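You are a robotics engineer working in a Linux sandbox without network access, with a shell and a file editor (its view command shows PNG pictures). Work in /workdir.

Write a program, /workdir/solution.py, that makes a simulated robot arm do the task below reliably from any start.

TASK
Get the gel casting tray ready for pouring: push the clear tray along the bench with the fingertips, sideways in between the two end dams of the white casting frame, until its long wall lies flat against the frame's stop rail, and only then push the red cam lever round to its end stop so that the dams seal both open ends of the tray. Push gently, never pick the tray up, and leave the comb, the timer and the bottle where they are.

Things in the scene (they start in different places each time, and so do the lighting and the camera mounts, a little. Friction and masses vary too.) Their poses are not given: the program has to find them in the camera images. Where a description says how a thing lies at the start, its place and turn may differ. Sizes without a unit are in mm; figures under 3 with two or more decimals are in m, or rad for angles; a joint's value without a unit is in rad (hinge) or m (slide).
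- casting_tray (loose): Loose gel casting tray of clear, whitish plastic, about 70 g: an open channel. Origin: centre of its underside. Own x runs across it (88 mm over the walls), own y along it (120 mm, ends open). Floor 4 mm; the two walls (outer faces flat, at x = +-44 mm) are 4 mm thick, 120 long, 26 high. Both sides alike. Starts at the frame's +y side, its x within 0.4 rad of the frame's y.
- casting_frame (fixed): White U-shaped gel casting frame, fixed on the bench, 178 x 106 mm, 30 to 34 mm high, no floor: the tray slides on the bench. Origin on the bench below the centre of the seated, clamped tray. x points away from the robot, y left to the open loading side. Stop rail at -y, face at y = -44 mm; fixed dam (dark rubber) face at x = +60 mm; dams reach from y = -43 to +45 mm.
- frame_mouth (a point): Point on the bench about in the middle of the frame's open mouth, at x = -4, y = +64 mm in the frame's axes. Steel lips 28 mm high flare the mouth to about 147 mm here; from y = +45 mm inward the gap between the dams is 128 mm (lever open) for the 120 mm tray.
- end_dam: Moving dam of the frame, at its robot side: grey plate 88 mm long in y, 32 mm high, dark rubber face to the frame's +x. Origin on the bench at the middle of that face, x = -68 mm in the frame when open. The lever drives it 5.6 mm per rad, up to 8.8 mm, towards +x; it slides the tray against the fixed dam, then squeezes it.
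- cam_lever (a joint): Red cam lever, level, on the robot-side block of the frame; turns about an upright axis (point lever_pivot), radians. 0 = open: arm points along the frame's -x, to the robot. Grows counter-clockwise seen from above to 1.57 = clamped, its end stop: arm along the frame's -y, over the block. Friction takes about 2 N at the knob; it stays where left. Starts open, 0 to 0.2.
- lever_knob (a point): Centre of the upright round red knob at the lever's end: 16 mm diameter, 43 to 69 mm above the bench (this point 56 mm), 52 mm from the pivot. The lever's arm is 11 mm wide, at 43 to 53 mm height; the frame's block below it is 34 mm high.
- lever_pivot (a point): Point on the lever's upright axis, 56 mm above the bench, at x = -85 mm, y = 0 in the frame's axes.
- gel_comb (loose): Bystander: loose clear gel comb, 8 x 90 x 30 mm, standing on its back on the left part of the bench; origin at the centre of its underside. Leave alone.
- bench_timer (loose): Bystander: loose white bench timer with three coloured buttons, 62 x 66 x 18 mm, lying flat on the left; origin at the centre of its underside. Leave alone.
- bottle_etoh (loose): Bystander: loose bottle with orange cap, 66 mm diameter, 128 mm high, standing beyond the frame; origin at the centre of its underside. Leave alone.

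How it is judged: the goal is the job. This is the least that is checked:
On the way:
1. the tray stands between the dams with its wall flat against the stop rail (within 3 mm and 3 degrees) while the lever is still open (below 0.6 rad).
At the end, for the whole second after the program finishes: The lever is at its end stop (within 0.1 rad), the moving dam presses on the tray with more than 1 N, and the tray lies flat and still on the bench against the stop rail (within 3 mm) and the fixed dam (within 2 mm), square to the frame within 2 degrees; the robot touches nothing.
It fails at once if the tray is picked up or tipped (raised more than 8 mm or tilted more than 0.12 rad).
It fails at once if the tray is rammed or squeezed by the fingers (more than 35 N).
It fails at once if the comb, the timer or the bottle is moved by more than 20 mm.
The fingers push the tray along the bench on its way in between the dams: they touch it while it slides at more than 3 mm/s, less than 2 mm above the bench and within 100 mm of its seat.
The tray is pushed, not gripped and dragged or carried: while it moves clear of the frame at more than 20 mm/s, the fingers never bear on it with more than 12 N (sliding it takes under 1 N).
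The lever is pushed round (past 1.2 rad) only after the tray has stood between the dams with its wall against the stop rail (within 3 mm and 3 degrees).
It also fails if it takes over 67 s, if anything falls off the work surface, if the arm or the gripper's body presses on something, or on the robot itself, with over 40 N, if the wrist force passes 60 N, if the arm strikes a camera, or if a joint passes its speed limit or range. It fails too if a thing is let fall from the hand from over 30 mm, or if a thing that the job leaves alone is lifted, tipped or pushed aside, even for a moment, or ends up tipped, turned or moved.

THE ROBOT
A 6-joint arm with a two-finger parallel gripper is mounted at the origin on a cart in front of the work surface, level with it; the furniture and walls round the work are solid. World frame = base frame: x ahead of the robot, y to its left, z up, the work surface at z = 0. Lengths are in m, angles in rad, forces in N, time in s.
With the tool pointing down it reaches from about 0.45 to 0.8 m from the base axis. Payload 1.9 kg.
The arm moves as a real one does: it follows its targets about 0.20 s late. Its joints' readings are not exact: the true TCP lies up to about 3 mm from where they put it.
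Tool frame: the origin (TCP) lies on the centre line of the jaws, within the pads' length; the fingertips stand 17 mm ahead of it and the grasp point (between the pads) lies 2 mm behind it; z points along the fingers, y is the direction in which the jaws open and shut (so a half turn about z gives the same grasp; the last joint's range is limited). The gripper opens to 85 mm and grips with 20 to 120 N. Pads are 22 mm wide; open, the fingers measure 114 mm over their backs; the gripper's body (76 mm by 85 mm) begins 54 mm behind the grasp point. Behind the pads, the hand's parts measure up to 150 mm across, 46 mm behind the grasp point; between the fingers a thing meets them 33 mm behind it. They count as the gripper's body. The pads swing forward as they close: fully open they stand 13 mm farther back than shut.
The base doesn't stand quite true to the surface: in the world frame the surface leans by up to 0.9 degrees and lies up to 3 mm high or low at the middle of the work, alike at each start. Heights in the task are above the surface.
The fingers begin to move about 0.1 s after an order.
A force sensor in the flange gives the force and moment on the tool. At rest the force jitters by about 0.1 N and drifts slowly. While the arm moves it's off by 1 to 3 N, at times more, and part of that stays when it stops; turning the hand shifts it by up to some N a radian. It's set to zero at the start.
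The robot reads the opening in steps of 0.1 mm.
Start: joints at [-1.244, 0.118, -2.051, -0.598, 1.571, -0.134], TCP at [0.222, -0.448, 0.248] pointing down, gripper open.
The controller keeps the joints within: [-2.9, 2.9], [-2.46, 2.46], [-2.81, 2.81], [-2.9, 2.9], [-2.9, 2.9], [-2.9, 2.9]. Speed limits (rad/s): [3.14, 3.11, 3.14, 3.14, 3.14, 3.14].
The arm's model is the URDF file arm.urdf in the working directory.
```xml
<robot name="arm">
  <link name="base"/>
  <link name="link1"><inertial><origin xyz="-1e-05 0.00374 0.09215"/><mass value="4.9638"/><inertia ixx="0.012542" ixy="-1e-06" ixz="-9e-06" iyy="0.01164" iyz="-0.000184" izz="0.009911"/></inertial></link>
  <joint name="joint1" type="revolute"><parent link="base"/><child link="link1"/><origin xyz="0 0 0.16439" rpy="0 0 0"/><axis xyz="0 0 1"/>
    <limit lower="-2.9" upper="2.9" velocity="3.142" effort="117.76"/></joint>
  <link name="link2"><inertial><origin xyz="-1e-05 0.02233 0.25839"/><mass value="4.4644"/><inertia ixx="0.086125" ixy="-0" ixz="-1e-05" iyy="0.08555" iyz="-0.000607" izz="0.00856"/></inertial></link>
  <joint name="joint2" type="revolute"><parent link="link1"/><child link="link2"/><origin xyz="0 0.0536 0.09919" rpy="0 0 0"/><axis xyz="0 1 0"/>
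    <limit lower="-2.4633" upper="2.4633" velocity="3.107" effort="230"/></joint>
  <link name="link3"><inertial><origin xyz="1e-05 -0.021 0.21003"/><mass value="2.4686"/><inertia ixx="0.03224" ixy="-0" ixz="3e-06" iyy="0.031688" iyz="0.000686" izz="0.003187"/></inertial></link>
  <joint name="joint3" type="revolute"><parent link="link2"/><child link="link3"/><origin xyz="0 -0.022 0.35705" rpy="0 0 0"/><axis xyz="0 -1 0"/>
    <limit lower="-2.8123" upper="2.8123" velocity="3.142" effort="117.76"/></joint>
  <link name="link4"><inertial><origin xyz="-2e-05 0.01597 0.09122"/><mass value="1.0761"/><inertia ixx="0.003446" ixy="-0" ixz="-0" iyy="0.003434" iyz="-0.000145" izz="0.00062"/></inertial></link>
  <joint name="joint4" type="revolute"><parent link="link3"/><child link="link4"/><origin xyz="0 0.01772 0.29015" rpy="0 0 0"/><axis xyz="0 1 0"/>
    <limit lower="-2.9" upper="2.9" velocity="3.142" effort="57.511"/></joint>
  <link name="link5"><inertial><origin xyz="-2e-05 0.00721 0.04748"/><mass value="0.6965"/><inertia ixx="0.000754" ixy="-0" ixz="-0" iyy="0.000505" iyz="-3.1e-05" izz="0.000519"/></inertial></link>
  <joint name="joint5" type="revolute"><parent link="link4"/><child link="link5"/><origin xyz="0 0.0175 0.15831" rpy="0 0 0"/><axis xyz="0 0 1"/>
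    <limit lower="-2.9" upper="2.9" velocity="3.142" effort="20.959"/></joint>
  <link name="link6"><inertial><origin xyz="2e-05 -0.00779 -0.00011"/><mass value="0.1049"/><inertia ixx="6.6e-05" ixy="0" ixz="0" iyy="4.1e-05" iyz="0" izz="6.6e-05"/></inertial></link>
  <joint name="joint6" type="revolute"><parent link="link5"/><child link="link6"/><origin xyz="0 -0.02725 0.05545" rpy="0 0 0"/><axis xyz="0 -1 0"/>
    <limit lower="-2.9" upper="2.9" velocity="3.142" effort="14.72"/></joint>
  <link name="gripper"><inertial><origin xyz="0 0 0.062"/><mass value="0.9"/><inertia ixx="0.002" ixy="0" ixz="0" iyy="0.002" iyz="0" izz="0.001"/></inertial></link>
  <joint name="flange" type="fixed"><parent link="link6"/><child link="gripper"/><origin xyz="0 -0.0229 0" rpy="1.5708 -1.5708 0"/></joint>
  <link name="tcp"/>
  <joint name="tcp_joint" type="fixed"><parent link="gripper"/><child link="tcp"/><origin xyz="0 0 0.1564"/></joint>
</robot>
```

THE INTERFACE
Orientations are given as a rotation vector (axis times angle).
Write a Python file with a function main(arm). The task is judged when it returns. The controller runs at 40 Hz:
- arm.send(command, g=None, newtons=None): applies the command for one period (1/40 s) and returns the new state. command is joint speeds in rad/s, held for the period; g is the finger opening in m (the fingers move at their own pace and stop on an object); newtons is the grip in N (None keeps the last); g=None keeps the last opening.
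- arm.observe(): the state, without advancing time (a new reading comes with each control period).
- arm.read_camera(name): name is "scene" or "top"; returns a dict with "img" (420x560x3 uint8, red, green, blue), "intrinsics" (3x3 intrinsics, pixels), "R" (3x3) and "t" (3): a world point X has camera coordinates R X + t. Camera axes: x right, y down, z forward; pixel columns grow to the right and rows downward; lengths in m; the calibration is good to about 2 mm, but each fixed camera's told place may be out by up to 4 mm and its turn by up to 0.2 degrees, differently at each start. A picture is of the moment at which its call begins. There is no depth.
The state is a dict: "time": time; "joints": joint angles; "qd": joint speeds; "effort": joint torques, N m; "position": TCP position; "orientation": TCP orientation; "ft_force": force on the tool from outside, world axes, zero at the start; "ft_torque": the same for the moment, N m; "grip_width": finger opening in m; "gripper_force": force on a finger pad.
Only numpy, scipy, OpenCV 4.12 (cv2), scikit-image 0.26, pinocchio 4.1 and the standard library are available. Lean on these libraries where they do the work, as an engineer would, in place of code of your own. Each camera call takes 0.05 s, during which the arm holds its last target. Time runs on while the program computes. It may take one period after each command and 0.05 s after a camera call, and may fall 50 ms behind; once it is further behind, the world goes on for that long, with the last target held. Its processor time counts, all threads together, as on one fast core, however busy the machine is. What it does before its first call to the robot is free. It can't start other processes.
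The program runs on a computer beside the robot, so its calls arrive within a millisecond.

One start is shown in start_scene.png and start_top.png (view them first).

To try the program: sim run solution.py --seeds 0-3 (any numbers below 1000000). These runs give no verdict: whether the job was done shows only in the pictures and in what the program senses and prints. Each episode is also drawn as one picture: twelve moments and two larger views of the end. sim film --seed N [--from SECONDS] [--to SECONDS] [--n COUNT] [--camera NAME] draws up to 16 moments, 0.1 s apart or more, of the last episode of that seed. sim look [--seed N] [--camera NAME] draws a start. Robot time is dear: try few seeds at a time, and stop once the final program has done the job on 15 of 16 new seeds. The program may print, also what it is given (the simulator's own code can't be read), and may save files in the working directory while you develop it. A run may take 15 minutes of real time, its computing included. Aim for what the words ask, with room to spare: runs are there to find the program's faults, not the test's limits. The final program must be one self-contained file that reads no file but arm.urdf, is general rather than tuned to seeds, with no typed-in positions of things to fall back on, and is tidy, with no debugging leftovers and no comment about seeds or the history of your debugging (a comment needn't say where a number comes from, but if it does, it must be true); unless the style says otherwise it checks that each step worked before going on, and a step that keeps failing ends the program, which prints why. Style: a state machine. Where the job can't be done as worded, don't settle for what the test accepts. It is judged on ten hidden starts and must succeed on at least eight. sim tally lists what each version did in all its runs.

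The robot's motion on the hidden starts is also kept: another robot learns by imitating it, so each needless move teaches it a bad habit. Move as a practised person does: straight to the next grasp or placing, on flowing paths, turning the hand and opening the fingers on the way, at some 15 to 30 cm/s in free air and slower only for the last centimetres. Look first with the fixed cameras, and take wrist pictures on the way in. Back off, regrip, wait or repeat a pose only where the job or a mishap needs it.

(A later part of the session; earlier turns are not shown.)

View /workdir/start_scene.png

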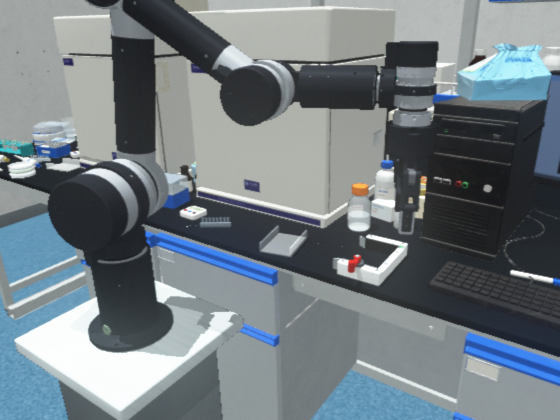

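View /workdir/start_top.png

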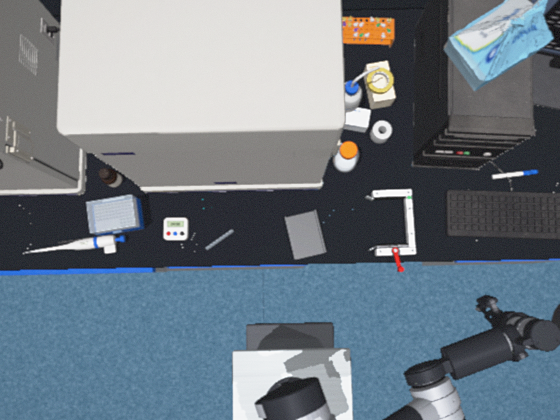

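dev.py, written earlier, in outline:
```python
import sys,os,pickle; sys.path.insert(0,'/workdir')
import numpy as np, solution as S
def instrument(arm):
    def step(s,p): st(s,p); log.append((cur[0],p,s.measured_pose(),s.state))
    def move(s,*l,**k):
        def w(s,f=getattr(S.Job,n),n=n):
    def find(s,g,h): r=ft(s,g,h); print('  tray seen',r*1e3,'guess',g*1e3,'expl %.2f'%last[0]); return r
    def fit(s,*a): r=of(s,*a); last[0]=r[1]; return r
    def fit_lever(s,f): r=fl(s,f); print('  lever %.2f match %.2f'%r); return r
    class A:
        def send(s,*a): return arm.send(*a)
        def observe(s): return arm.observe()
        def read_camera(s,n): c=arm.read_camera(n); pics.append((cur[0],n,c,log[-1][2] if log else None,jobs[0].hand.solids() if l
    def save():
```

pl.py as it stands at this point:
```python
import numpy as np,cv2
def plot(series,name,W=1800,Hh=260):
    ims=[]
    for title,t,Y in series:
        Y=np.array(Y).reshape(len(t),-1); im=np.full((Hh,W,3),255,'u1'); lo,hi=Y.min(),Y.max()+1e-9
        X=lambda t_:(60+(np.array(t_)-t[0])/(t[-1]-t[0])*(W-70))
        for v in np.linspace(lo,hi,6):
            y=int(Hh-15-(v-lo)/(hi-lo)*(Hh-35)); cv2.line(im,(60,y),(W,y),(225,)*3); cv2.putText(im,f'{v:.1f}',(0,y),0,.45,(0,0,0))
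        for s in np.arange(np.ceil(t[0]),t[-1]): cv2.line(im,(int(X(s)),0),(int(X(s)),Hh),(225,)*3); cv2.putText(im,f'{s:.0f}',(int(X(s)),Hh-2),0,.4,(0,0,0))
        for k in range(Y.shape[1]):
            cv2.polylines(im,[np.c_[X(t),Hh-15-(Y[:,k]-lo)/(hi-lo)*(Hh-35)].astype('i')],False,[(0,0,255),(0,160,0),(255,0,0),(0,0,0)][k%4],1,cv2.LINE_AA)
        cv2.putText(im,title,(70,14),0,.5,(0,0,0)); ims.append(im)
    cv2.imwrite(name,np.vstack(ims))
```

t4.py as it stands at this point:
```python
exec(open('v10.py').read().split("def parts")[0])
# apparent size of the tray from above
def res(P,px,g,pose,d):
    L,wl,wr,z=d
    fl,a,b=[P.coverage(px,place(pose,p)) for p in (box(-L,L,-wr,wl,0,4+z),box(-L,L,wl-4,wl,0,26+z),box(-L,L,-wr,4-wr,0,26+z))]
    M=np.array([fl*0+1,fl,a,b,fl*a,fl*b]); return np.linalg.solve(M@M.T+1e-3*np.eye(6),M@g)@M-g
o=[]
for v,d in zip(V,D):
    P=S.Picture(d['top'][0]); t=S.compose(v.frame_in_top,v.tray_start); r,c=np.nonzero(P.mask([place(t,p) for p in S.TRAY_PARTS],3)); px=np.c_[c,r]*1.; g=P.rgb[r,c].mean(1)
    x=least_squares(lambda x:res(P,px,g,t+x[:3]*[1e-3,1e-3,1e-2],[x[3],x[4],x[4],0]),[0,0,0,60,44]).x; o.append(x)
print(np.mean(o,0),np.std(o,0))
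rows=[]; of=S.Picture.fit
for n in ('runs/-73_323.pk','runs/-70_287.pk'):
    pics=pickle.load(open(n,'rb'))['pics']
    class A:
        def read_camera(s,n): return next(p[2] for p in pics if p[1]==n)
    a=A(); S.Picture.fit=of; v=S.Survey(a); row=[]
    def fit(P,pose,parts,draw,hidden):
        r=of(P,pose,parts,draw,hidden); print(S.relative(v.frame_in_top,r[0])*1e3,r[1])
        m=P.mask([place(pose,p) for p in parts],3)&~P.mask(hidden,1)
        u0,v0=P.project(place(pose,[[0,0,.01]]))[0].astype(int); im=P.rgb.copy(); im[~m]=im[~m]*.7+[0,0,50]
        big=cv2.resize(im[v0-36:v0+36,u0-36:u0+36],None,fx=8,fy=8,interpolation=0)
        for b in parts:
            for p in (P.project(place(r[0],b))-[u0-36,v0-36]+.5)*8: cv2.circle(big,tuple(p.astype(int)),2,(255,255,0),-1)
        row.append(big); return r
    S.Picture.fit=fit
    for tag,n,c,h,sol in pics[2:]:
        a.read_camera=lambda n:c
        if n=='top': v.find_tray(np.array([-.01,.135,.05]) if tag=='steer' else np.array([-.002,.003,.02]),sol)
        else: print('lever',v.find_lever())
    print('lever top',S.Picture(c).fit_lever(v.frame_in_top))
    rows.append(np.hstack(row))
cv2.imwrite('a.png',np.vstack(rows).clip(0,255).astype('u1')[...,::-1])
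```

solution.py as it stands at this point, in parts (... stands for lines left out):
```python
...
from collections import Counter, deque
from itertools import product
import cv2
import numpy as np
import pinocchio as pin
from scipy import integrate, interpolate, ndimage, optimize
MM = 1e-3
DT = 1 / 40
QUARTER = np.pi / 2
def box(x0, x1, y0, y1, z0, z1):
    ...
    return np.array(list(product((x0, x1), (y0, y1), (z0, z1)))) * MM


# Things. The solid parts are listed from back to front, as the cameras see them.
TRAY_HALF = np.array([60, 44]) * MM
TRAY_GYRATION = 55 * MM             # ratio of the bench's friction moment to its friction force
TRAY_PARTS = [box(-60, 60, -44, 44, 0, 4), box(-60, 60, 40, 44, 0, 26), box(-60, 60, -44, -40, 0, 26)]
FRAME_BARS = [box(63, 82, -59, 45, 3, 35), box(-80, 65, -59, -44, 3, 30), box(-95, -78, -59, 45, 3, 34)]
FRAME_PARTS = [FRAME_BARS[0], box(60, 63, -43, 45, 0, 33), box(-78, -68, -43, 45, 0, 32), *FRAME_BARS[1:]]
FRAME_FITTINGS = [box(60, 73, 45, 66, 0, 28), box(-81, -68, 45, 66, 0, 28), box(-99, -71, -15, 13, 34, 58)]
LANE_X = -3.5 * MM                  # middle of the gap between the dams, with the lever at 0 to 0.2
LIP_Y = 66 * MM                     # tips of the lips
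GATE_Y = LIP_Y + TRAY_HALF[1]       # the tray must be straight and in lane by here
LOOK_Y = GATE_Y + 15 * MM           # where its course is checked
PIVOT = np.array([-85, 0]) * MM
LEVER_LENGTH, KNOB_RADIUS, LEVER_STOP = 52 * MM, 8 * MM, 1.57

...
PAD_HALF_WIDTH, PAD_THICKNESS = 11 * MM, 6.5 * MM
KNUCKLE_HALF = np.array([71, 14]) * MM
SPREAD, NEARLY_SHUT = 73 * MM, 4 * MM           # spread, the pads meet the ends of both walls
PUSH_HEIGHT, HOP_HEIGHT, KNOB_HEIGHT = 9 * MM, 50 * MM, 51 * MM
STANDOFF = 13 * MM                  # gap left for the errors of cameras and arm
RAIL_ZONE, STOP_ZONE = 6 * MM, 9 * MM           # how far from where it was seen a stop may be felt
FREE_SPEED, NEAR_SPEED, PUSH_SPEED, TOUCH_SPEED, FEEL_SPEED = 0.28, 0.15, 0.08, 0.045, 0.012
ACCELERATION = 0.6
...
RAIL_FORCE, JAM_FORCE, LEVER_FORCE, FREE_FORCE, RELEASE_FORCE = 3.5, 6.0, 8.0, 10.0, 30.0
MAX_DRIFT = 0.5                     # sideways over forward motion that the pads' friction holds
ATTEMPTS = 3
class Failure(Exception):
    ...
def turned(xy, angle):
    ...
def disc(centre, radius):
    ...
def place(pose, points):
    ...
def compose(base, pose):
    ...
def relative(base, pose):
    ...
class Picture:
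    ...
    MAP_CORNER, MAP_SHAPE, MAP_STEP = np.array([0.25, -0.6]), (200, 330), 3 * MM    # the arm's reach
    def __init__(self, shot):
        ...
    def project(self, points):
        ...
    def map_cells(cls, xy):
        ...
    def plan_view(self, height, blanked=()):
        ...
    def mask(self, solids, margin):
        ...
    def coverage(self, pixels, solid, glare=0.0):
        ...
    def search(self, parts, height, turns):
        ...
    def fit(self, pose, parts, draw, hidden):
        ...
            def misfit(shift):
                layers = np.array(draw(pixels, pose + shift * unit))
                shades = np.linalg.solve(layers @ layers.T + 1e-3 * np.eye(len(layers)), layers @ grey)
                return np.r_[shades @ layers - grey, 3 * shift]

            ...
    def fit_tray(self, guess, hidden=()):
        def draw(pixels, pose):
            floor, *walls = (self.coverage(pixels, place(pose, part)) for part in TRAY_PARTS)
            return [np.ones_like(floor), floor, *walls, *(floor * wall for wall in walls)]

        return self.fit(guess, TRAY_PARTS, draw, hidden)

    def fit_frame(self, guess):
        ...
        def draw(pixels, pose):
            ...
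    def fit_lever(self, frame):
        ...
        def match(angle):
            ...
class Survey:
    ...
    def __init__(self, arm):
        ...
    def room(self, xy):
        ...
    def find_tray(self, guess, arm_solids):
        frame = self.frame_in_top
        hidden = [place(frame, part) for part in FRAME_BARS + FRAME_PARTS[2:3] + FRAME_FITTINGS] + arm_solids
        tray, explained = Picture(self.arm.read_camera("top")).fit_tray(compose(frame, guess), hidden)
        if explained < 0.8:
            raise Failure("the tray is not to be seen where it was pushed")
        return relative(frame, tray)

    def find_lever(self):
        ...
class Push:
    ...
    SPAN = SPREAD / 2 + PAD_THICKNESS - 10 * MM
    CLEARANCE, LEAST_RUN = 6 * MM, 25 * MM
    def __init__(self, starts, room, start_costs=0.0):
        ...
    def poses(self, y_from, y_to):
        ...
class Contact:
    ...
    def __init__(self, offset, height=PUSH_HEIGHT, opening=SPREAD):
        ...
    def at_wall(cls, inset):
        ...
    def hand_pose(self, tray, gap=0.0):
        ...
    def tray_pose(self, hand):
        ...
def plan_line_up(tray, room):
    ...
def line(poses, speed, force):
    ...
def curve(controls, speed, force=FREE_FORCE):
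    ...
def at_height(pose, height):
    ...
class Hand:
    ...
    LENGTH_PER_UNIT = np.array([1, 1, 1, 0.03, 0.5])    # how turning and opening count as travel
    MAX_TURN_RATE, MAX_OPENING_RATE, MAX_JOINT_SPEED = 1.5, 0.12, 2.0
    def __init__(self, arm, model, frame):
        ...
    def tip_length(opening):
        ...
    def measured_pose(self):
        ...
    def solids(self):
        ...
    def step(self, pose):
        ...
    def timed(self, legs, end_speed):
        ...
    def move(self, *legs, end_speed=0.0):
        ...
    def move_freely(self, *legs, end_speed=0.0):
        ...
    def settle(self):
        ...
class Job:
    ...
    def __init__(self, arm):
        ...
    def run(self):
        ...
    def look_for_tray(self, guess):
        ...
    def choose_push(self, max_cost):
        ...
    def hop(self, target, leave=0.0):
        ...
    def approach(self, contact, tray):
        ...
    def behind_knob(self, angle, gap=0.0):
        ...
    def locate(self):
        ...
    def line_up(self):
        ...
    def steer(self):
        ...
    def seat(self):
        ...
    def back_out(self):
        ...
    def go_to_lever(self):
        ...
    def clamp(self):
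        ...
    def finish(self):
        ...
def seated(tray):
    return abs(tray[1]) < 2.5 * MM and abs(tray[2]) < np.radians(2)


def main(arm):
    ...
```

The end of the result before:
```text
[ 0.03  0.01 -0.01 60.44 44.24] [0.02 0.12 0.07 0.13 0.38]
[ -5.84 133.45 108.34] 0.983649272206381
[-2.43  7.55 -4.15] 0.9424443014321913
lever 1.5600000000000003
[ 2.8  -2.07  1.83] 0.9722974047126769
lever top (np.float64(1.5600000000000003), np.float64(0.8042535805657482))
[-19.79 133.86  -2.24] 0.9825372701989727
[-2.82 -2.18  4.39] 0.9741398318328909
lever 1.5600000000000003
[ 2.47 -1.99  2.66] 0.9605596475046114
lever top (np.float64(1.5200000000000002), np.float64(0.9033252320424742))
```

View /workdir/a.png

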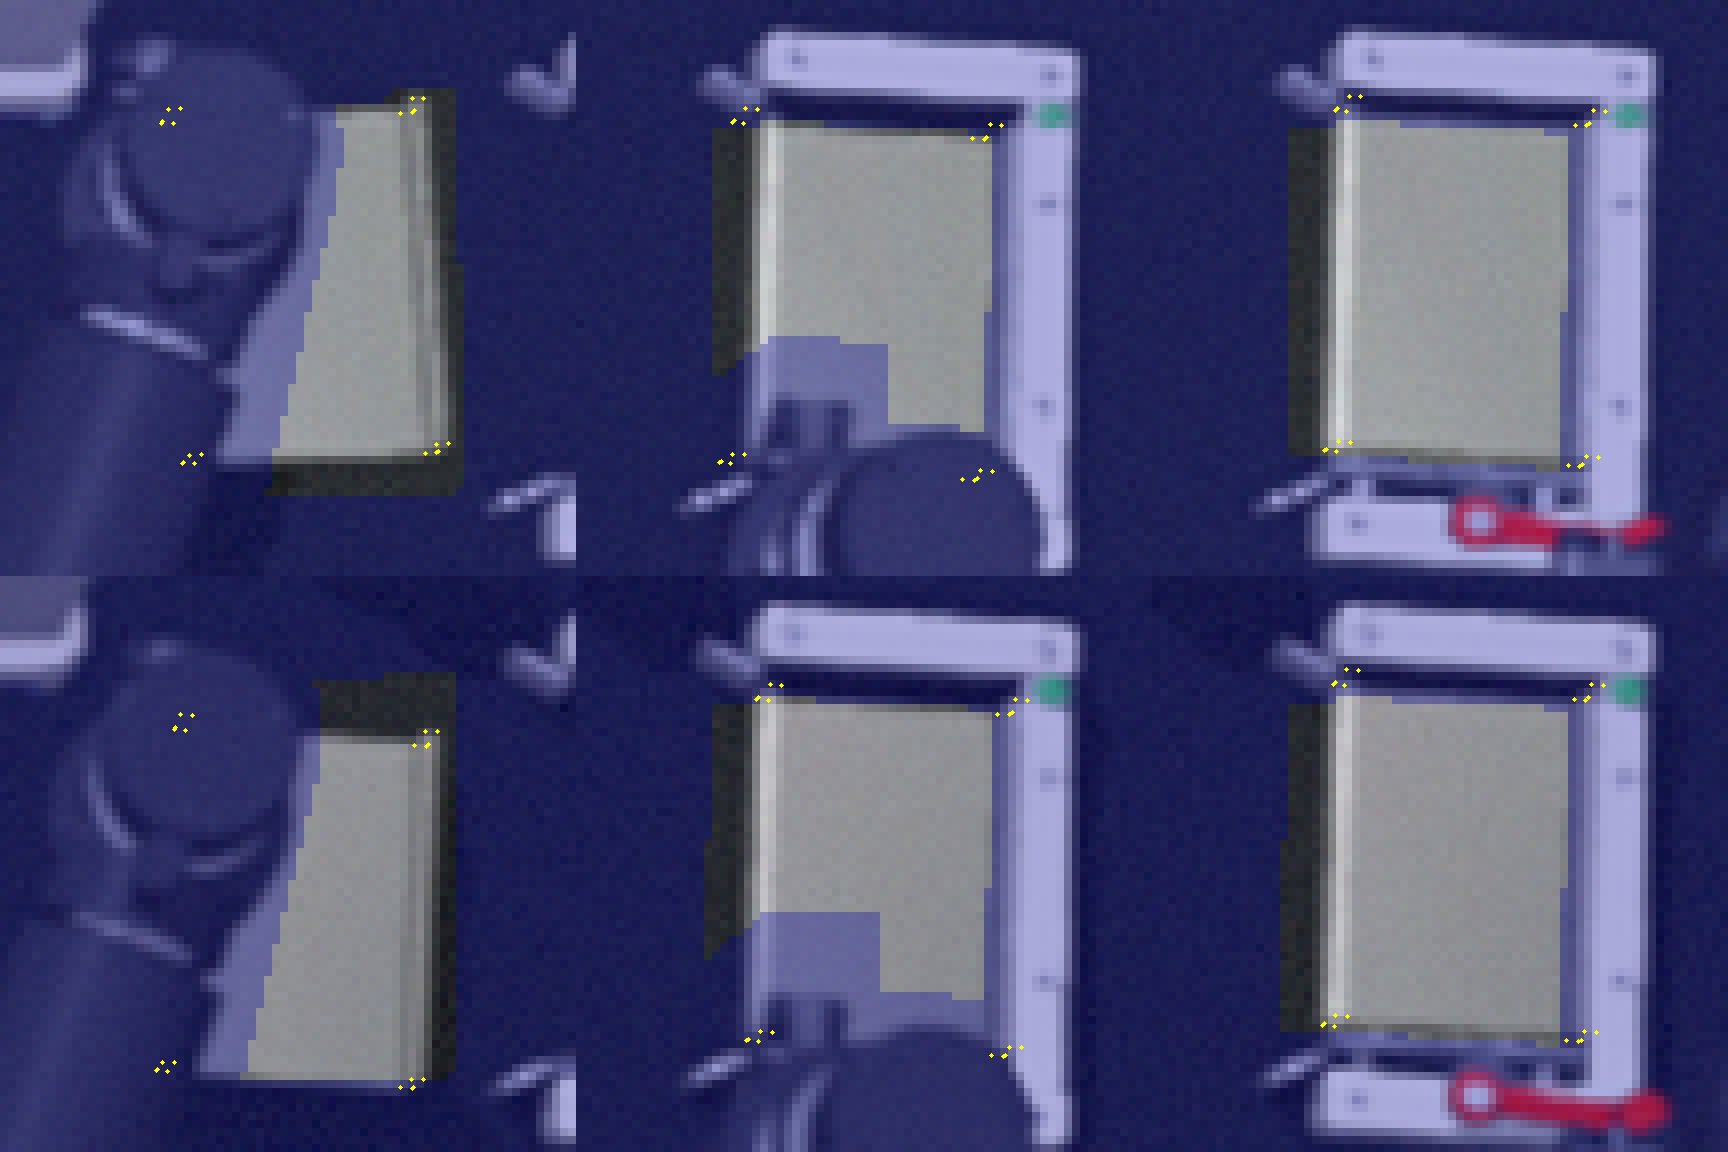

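```bash
cd /workdir; python3 - <<'E'
s=open('solution.py').read()
def sub(a,b):
    global s
    assert s.count(a)==1,a
    s=s.replace(a,b)
sub("""            floor, *walls = (self.coverage(pixels, place(pose, part)) for part in TRAY_PARTS)
            return [np.ones_like(floor), floor, *walls, *(floor * wall for wall in walls)]
""","""            floor, *walls = (self.coverage(pixels, place(pose, part)) for part in TRAY_PARTS)
            rims = [self.coverage(pixels, place(pose, wall[1::2])) for wall in TRAY_PARTS[1:]]
            outline = floor + 0.7 * sum(walls) * (1 - floor)        # a wall is fainter than the floor
            return [np.ones_like(floor), outline, *rims]
""")
sub("""        hidden = [place(frame, part) for part in FRAME_BARS + FRAME_PARTS[2:3] + FRAME_FITTINGS] + arm_solids
""","""        hidden = [place(frame, part) for part in FRAME_BRIGHT] + arm_solids
""")
sub("LANE_X = -3.5","FRAME_BRIGHT = [box(63, 82, -59, 45, 30, 35), FRAME_BARS[1], box(-95, -60, -59, 45, 0, 34), *FRAME_FITTINGS]\nLANE_X = -3.5")
open('solution.py','w').write(s)
E
cat > t5.py <<'E'
exec(open('v10.py').read().split("def parts")[0])
import glob,sys
if len(sys.argv)<2: print(np.array([v.tray_start for v in V[:6]])*1e3)
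for n in sys.argv[1:] or ('runs/-73_323.pk','runs/-70_287.pk'):
    pics=pickle.load(open(n,'rb'))['pics']
    class A:
        def read_camera(s,n): return next(p[2] for p in pics if p[1]==n)
    a=A(); v=S.Survey(a)
    for tag,n,c,h,sol in pics[2:]:
        a.read_camera=lambda n:c
        g=np.array([-.01,.135,.05]) if tag=='steer' else np.array([-.002,0,0])
        if n=='top' and tag!='line_up': print(tag,*[v.find_tray(g+e,sol)*1e3 for e in ([0,0,0],[.004,.007,.04],[-.005,-.005,-.04])])
E
OMP_NUM_THREADS=1 python3 t5.py
```

```text
[[ -11.53  157.81 -368.38]
 [ -73.03  322.34  464.75]
 [ -28.16  305.8  -323.23]
 [ -49.68  250.59 -246.58]
 [ -11.97  237.29   45.87]
 [ -12.73  175.33 -315.4 ]]
steer [ -5.77 132.69 111.81] [ -5.77 132.69 111.85] [ -5.77 132.68 111.74]
go_to_lever [-2.51 -1.28  6.  ] [ -2.05   8.77 -26.12] [-2.51 -1.28  6.02]
Traceback (most recent call last):
  File "/workdir/t5.py", line 12, in <module>
    if n=='top' and tag!='line_up': print(tag,*[v.find_tray(g+e,sol)*1e3 for e in ([0,0,0],[.004,.007,.04],[-.005,-.005,-.04])])
                                                ~~~~~~~~~~~^^^^^^^^^
  File "/workdir/solution.py", line 263, in find_tray
    raise Failure("the tray is not to be seen where it was pushed")
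solution.Failure: the tray is not to be seen where it was pushed
```

```bash
cd /workdir; python3 - <<'E'
s=open('solution.py').read()
a="""                shades = np.linalg.solve(layers @ layers.T + 1e-3 * np.eye(len(layers)), layers @ grey)
"""
assert a in s
s=s.replace(a,"""                shades, _ = optimize.nnls(layers.T, grey)
""")
open('solution.py','w').write(s)
E
sed -i 's/^    a=A(); v=S.Survey(a)/    a=A(); t0=time.process_time(); v=S.Survey(a); print("t",time.process_time()-t0)/; s/^import glob,sys/import glob,sys,time\nof=S.Picture.fit_tray\ndef ft(s,g,h=()):\n    t=time.process_time(); r=of(s,g,h); h and print("(%.2f %.3f)"%(r[1],time.process_time()-t),end=" "); return r[0],1\nS.Picture.fit_tray=ft/' t5.py; OMP_NUM_THREADS=1 python3 t5.py
```

```text
[[ -11.18  157.87 -369.56]
 [ -72.93  322.39  464.11]
 [ -27.99  305.81 -323.59]
 [ -49.62  250.58 -245.77]
 [ -11.9   237.41   45.54]
 [ -12.55  175.45 -316.7 ]]
t 0.3630100900000004
(0.97 0.021) (0.97 0.021) (0.97 0.023) steer [ -5.69 132.68 111.56] [ -5.69 132.68 111.59] [ -5.69 132.67 111.48]
(0.97 0.017) (0.97 0.023) (0.97 0.021) go_to_lever [-2.46 -1.29  5.74] [-2.46 -1.29  5.73] [-2.46 -1.28  5.76]
(0.97 0.020) (0.97 0.025) (0.97 0.021) finish [ 1.   -1.29  2.67] [ 1.   -1.29  2.66] [ 1.   -1.29  2.68]
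t 0.4071236899999997
(0.97 0.023) (0.97 0.027) (0.97 0.020) steer [-19.7  133.06  -0.31] [-19.7  133.06  -0.32] [-19.7  133.04  -0.26]
(0.97 0.017) (0.97 0.023) (0.97 0.022) go_to_lever [-2.69 -1.32  8.32] [-2.69 -1.32  8.31] [-2.61 -1.27  8.61]
(0.97 0.016) (0.97 0.023) (0.97 0.020) finish [ 0.54 -1.32  5.07] [ 0.54 -1.32  5.07] [ 0.54 -1.32  5.07]
```

```bash
cd /workdir; sed -i 's/box(63, 82, -59, 45, 3, 35), box(-80, 65, -59, -44, 3, 30), box(-95, -78, -59, 45, 3, 34)/box(63, 82, -58, 46, 3, 35), box(-80, 65, -58, -44, 3, 30), box(-95, -78, -58, 46, 3, 34)/; s/box(63, 82, -59, 45, 30, 35), FRAME_BARS\[1\], box(-95, -60, -59, 45, 0, 34)/box(63, 82, -58, 46, 30, 35), FRAME_BARS[1], box(-95, -60, -58, 46, 0, 34)/; s/abs(tray\[1\]) < 2.5 \* MM/-4 * MM < tray[1] < 2 * MM/' solution.py
for p in far:0.004 near:-0.011; do cat > st_${p%:*}.py <<E
import sys; sys.path.insert(0,'/workdir')
from dev import *
def main(arm):
    a,save=instrument(arm); good=S.LANE_X; S.LANE_X=${p#*:}; b=S.Job.back_out
    def back_out(s): S.LANE_X=good; return b(s)
    S.Job.back_out=back_out; S.main(a); save()
E
done; sim run dev.py --seeds 1,12,13; sim run st_far.py --seeds 4; sim run st_near.py --seeds 6
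```

```text
seed 1: ran (15.97 s, 0.3 s of it while the program computed)
  peaks (forces smoothed over 0.04 s; joint_speed as a share of its limit): {'wrist_N': 18.44, 'joint_speed': 0.53}
  printed:
    frame [ 518.3 -253.3  146.8] corr [ 1.4 -3.1] tray [ -11.1  158.6 -370.3] cost 1.21 inset 0
      tray seen [   7.   154.6 -248.4] guess [   8.   152.7 -230.3] expl 0.97
    line_up t=5.2 peak 4.6
      tray seen [   2.3  134.8 -157.8] guess [   4.2  135.5 -142.8] expl 0.97
    steer t=6.5 peak 1.7
      contact t=9.3 [   -2.2    55.2     9.4 -1555.6    73. ]
    seat t=9.3 peak 14.0
      tray seen [-3.5 -0.9  2.4] guess [-3.1 -0.8  0.2] expl 0.96
    go_to_lever t=10.4 peak 14.2
      contact t=13.5 [-101.1  -54.1   51.3   75.6    4. ]
      lever 1.54 match 0.97
    clamp t=14.6 peak 15.9
      tray seen [ 0.9 -1.  -0.5] guess [0. 0. 0.] expl 0.96
    done: the tray is seated and clamped
    runs/-11_158.pk
seed 12: ran (16.07 s, 0.33 s of it while the program computed)
  peaks (forces smoothed over 0.04 s; joint_speed as a share of its limit): {'wrist_N': 20.4, 'joint_speed': 0.53}
  printed:
    frame [ 525.  -283.9  -25.4] corr [ 0.7 -1.8] tray [ -68.4  157.6 -109.4] cost 3.06 inset 0
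      tray seen [ -8.4 155.8  83.8] guess [ -8.5 157.3 100.6] expl 0.96
    line_up t=5.5 peak 2.8
      tray seen [ -6.9 136.1  37.4] guess [ -5.  138.6  52.1] expl 0.96
    steer t=6.8 peak 2.3
      contact t=9.6 [   -6.9    57.      9.4 -1555.5    63. ]
    seat t=9.6 peak 12.1
      tray seen [-3.2 -0.6  2.8] guess [-3.1 -0.4  0.6] expl 0.95
    go_to_lever t=10.7 peak 12.8
      contact t=13.6 [-102.4  -52.7   51.6   50.8    4. ]
      lever 1.50 match 0.95
    clamp t=14.7 peak 19.1
      tray seen [ 1.  -0.7  1.4] guess [0. 0. 0.] expl 0.95
    done: the tray is seated and clamped
    runs/-68_157.pk
seed 13: ran (16.57 s, 0.33 s of it while the program computed)
  peaks (forces smoothed over 0.04 s; joint_speed as a share of its limit): {'wrist_N': 19.88, 'joint_speed': 0.53}
  printed:
    frame [ 518.4 -306.9   -7. ] corr [-0.3  0.7] tray [ -48.6  219.  -298. ] cost 1.18 inset 0
      tray seen [ -7.4 212.7 -32.3] guess [ -9.2 212.8 -18. ] expl 0.98
    line_up t=5.5 peak 3.7
      tray seen [ -6.1 135.4 -22.3] guess [ -4.4 137.6  -8.8] expl 0.97
    steer t=7.5 peak 1.7
      contact t=10.2 [   -2.3    57.2     9.4 -1557.1    73. ]
    seat t=10.2 peak 11.6
      tray seen [-3.6 -0.8  2.2] guess [-3.1 -0.1  0.3] expl 0.96
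    go_to_lever t=11.3 peak 11.8
      contact t=14.1 [-104.   -52.    52.    17.3    4. ]
      lever 1.50 match 0.96
    clamp t=15.2 peak 18.5
      tray seen [ 1.2 -0.8  3.8] guess [0. 0. 0.] expl 0.95
    done: the tray is seated and clamped
    runs/-48_219.pk
seed 1 drawn, picture: /workdir/pics/film_27_1.png
seed 12 drawn, picture: /workdir/pics/film_27_12.png
seed 13 drawn, picture: /workdir/pics/film_27_13.png
3 run
seed 4: ran (15.18 s, 0.33 s of it while the program computed)
  peaks (forces smoothed over 0.04 s; joint_speed as a share of its limit): {'wrist_N': 19.07, 'joint_speed': 0.43}
  printed:
    frame [ 491.3 -257.8   44.8] corr [ 0.2 -0.4] tray [-12.  238.3  45.7] cost 0.16 inset 0
      tray seen [ -0.6 135.8  17.8] guess [  1.7 137.8  29.4] expl 0.97
    steer t=5.2 peak 2.9
      contact t=8.0 [    6.     56.5     9.4 -1558.8    73. ]
    seat t=8.0 peak 10.8
      tray seen [-0.7 -0.8  2.2] guess [ 4.4 -0.4  0.5] expl 0.97
    go_to_lever t=9.2 peak 10.7
      contact t=12.7 [-96.  -54.4  51.3 172.    4. ]
      lever 1.54 match 0.95
    clamp t=13.8 peak 15.6
      tray seen [ 0.8 -0.6  1. ] guess [0. 0. 0.] expl 0.97
    done: the tray is seated and clamped
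    runs/-11_238.pk
seed 4 drawn, picture: /workdir/pics/film_28_4.png
1 run
seed 6: ran (20.27 s, 0.3 s of it while the program computed)
  peaks (forces smoothed over 0.04 s; joint_speed as a share of its limit): {'wrist_N': 20.16, 'joint_speed': 0.42}
  printed:
    frame [ 501.2 -317.8   20.5] corr [-0.6  1.7] tray [  1.3 210.7 -32.8] cost 0.18 inset 0
      tray seen [ -8.9 135.1 -40.4] guess [ -7.5 138.4 -32.4] expl 0.96
    steer t=4.6 peak 3.2
      contact t=5.7 [   -9.5   146.      9.4 -1563.1    73. ]
    seat t=5.7 peak 22.6
      tray seen [ -9.5  87.9 -15.2] guess [-10.4  87.6  -0.3] expl 0.94
      tray seen [ -9.  145.2 -18.8] guess [ -9.5 150.  -15.2] expl 0.96
    back_out t=9.8 peak 21.4
      tray seen [ -7.1 134.1 -24.3] guess [ -6.3 137.3 -14.4] expl 0.95
    steer t=11.1 peak 1.5
      contact t=13.8 [   -3.     58.1     9.4 -1560.3    73. ]
    seat t=13.8 peak 9.7
      tray seen [-3.4 -1.   6.8] guess [-3.1 -0.1  0.6] expl 0.95
    go_to_lever t=14.9 peak 9.2
      contact t=17.8 [-103.6  -51.2   51.7   36.9    4. ]
      lever 1.54 match 0.95
    clamp t=18.9 peak 19.2
      tray seen [ 0.8 -0.9  3.4] guess [0. 0. 0.] expl 0.94
    done: the tray is seated and clamped
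    runs/1_210.pk
seed 6 drawn, picture: /workdir/pics/film_29_6.png
1 run
```

```bash
cd /workdir; cat > a5.py <<'E'
import pickle,sys,solution as S; from pl import *
np.set_printoptions(precision=2,suppress=True)
ser=[];ims=[]
for n in sys.argv[1:]:
    E=pickle.load(open(n,'rb')); pics=E['pics']; L=[l for l in E['log'] if l[0]=='clamp']; t=np.array([l[3]['time'] for l in L]); F=np.array([l[3]['ft_force'] for l in L]); M=np.array([l[2] for l in L])
    ser+=[(n+' F, angle',t,np.c_[F,(M[:,3]*50).clip(-20,20)])]
    class A:
        def read_camera(s,n): return next(p[2] for p in pics if p[1]==n)
    v=S.Survey(A()); T=S.Picture(pics[-1][2]); Sc=S.Picture(pics[-2][2]); print(n,'scene',np.array(Sc.fit_lever(v.frame_in_scene)),'top',np.array(T.fit_lever(v.frame_in_top)),'open',np.array([S.Picture(pics[1][2]).fit_lever(v.frame_in_scene)[0],S.Picture(pics[0][2]).fit_lever(v.frame_in_top)[0]]),'dyaw',round(v.frame_in_scene[2]-v.frame_in_top[2],3))
    col=[]
    for P,f in ((T,v.frame_in_top),(Sc,v.frame_in_scene)):
        u0,v0=P.project(S.place(f,[[-.085,-.025,.05]]))[0].astype(int); im=cv2.resize(P.rgb[v0-15:v0+15,u0-22:u0+23],None,fx=8,fy=8,interpolation=cv2.INTER_CUBIC).clip(0,255).astype('u1')
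        for p in (P.project(S.place(f,[[-.085,0,.058],[-.085,-.052,.069],[-.085,-.052,.043]]))-[u0-22,v0-15]+.5)*8: cv2.circle(im,tuple(p.astype(int)),2,(0,255,0),-1)
        col.append(im[...,::-1])
    ims.append(np.vstack(col))
plot(ser,'a.png',Hh=220); cv2.imwrite('b.png',np.hstack(ims))
E
python3 a5.py runs/-11_158.pk runs/-68_157.pk runs/-48_219.pk runs/-11_238.pk runs/1_210.pk
```

View /workdir/a.png

View /workdir/b.png

```text
runs/-11_158.pk scene [1.54 0.97] top [1.48 0.94] open [0.1  0.12] dyaw -0.001
runs/-68_157.pk scene [1.5  0.95] top [1.54 0.88] open [0.16 0.18] dyaw 0.009
runs/-48_219.pk scene [1.5  0.96] top [1.52 0.93] open [0.16 0.2 ] dyaw 0.005
runs/-11_238.pk scene [1.54 0.95] top [1.5  0.93] open [0.12 0.12] dyaw 0.008
runs/1_210.pk scene [1.54 0.95] top [1.5  0.93] open [0.12 0.14] dyaw 0.004
```

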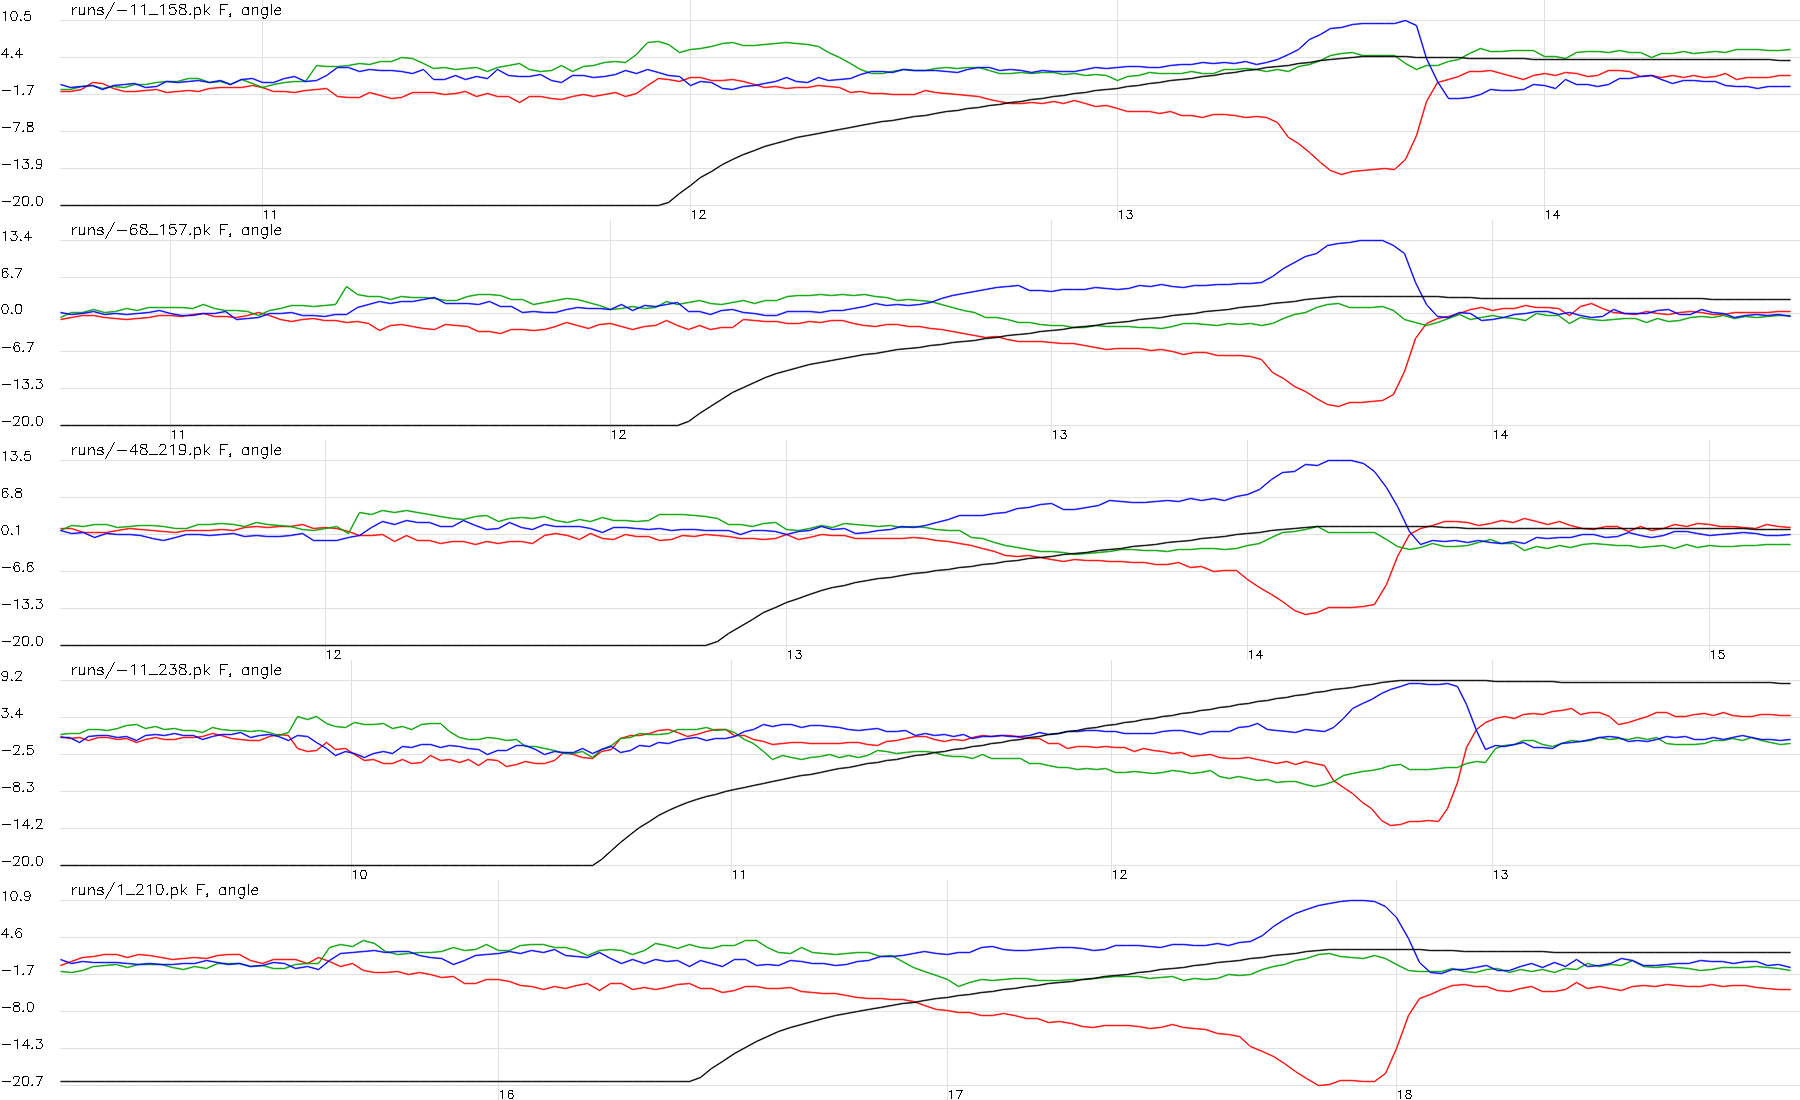

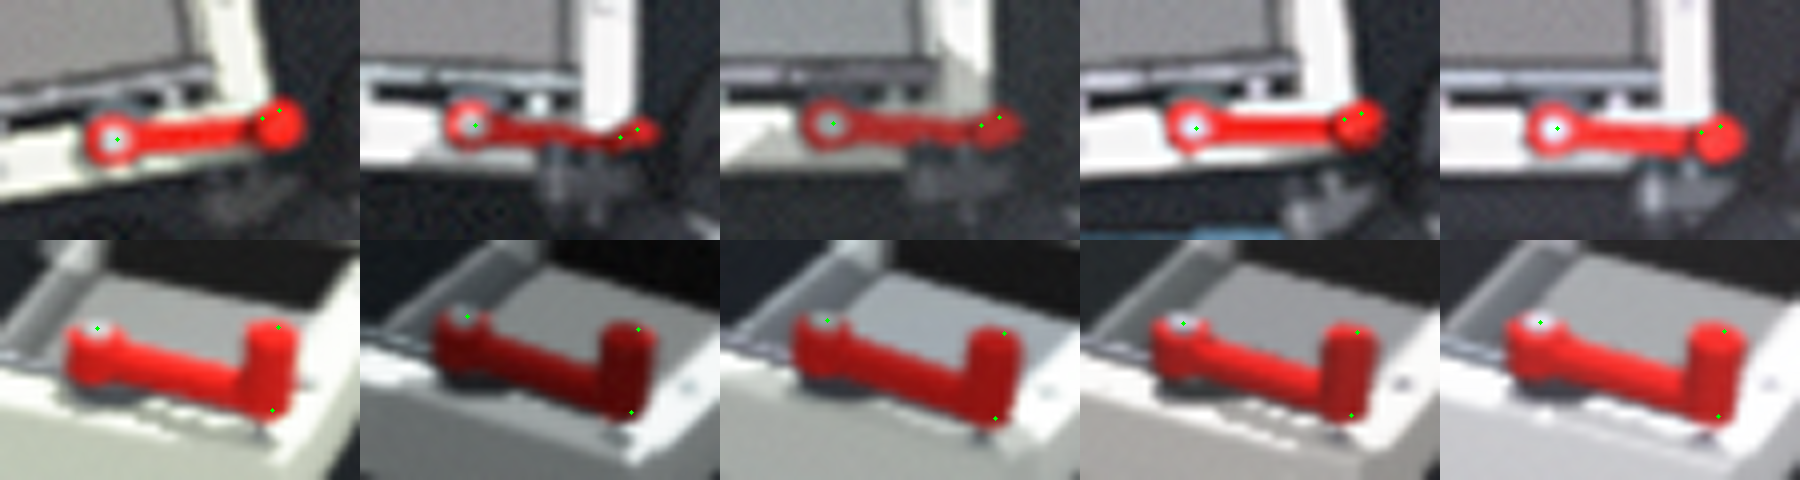

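```bash
cd /workdir; sed -i 's/^LANE_X = .*/LANE_X = -2 * MM                    # a little beyond the middle of the gap: the moving dam'"'"'s edge can catch/' solution.py
cat > e4.py <<'E'
import sys; sys.path.insert(0,'/workdir')
from dev import *
from solution import line,curve,at_height,MM
def main(arm):
    a,save=instrument(arm); j=S.Job(a); st=j.locate
    while st.__name__!='clamp': st=st()
    h=j.hand; B=j.behind_knob
    m=h.move(line([B(x) for x in np.linspace(0,1.35,20)],.08,12),line([B(x) for x in np.linspace(1.35,1.85,20)],.012,8))
    a0=m[3]+np.pi/2
    def sweep(x0,x1):
        for i,x in enumerate(np.linspace(x0,x1,int(abs(x1-x0)/.002))):
            h.step(B(x))
            if i%5==0: print('%.3f'%(h.measured_pose()[3]+np.pi/2-a0),'%.1f'%((h.measured_pose()[0]-m[0])*1e3),h.state['ft_force'])
    print('back'); sweep(a0-.01,a0-.17); print('fwd'); sweep(a0-.17,a0+.02); h.settle(); print(h.state['ft_force'])
    here=h.pose; back=here-[.013,0,0,0,0]; h.move(line([back,at_height(back,.2)],.15,40)); h.settle()
    j.survey.find_lever(); S.Picture(a.read_camera('top')).fit_lever(j.survey.frame_in_top); save()
E
sim run e4.py --seeds 6
```

```text
seed 6: ran (18.95 s, 0.3 s of it while the program computed)
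  peaks (forces smoothed over 0.04 s; joint_speed as a share of its limit): {'wrist_N': 21.25, 'joint_speed': 0.42}
  printed:
    frame [ 501.2 -317.8   20.5] corr [-0.6  1.7] tray [  1.3 210.7 -32.8] cost 0.03 inset 0
      tray seen [ -2.7 134.2 -19.6] guess [ -1.  137.8  -9.2] expl 0.95
    steer t=4.6 peak 3.1
      contact t=7.3 [   -0.6    58.2     9.4 -1560.1    73. ]
    seat t=7.3 peak 10.9
      tray seen [-0.9 -1.   6.4] guess [-1.6 -0.5  0.3] expl 0.94
    go_to_lever t=8.5 peak 11.2
      contact t=11.4 [-103.5  -50.2   51.4   28.8    4. ]
    back
    0.012 0.1 [-21.4   3.   11.7]
    0.006 0.1 [-20.9   4.1  12.1]
    -0.008 0.1 [-20.8   5.6  11.5]
    -0.020 -0.0 [-17.    3.4  14.1]
    -0.030 -0.2 [-14.4   1.   11.8]
    -0.040 -0.5 [-9.4 -1.1  4.7]
    -0.051 -1.0 [-6.5 -2.6  1.8]
    -0.062 -1.5 [-6.1 -3.3  1.3]
    -0.073 -2.0 [-6.1 -2.3 -0.2]
    -0.083 -2.3 [-4.9 -1.1 -0.6]
    -0.094 -2.9 [-4.8 -0.2 -0.3]
    -0.106 -3.7 [-4.5 -0.4 -0.3]
    -0.117 -4.4 [-3.9 -0.3 -0.1]
    -0.128 -5.0 [-3.  -0.5 -0.6]
    -0.138 -5.7 [-3.2 -0.3 -0.4]
    -0.148 -6.2 [-3.3 -0.9 -0.3]
    fwd
    -0.157 -6.6 [-3.2 -0.6 -0.4]
    -0.164 -7.0 [-3.4 -0.6 -0.3]
    -0.164 -7.1 [-3.2 -0.8 -0.1]
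    -0.156 -7.1 [-3.4 -0.6  0.3]
    -0.146 -7.0 [-3.5 -0.8  0. ]
    -0.136 -6.0 [-3.5 -0.6 -0.3]
    -0.126 -5.5 [-3.7 -0.2  0.3]
    -0.116 -5.1 [-3.9 -0.5  0. ]
    -0.107 -4.9 [-4.1 -0.1  0.1]
    -0.096 -4.6 [-8.   0.6  3.8]
    -0.085 -4.0 [-9.4 -0.9  4.5]
    -0.075 -3.4 [-9.9 -1.5  4.5]
    -0.065 -2.9 [-10.5  -0.8   5.2]
    -0.055 -2.4 [-10.7  -0.8   5.3]
    -0.044 -1.9 [-10.4  -0.5   5.2]
    -0.034 -1.4 [-11.1  -0.7   5.2]
    -0.024 -0.9 [-10.9  -0.3   5.4]
    -0.014 -0.5 [-12.4  -0.3   6. ]
    -0.004 -0.3 [-15.2   1.3   8.2]
    [-19.4   3.7  11.1]
      lever 1.54 match 0.95
      lever 1.50 match 0.81
    runs/1_210.pk
seed 6 drawn, picture: /workdir/pics/film_30_6.png
1 run
```

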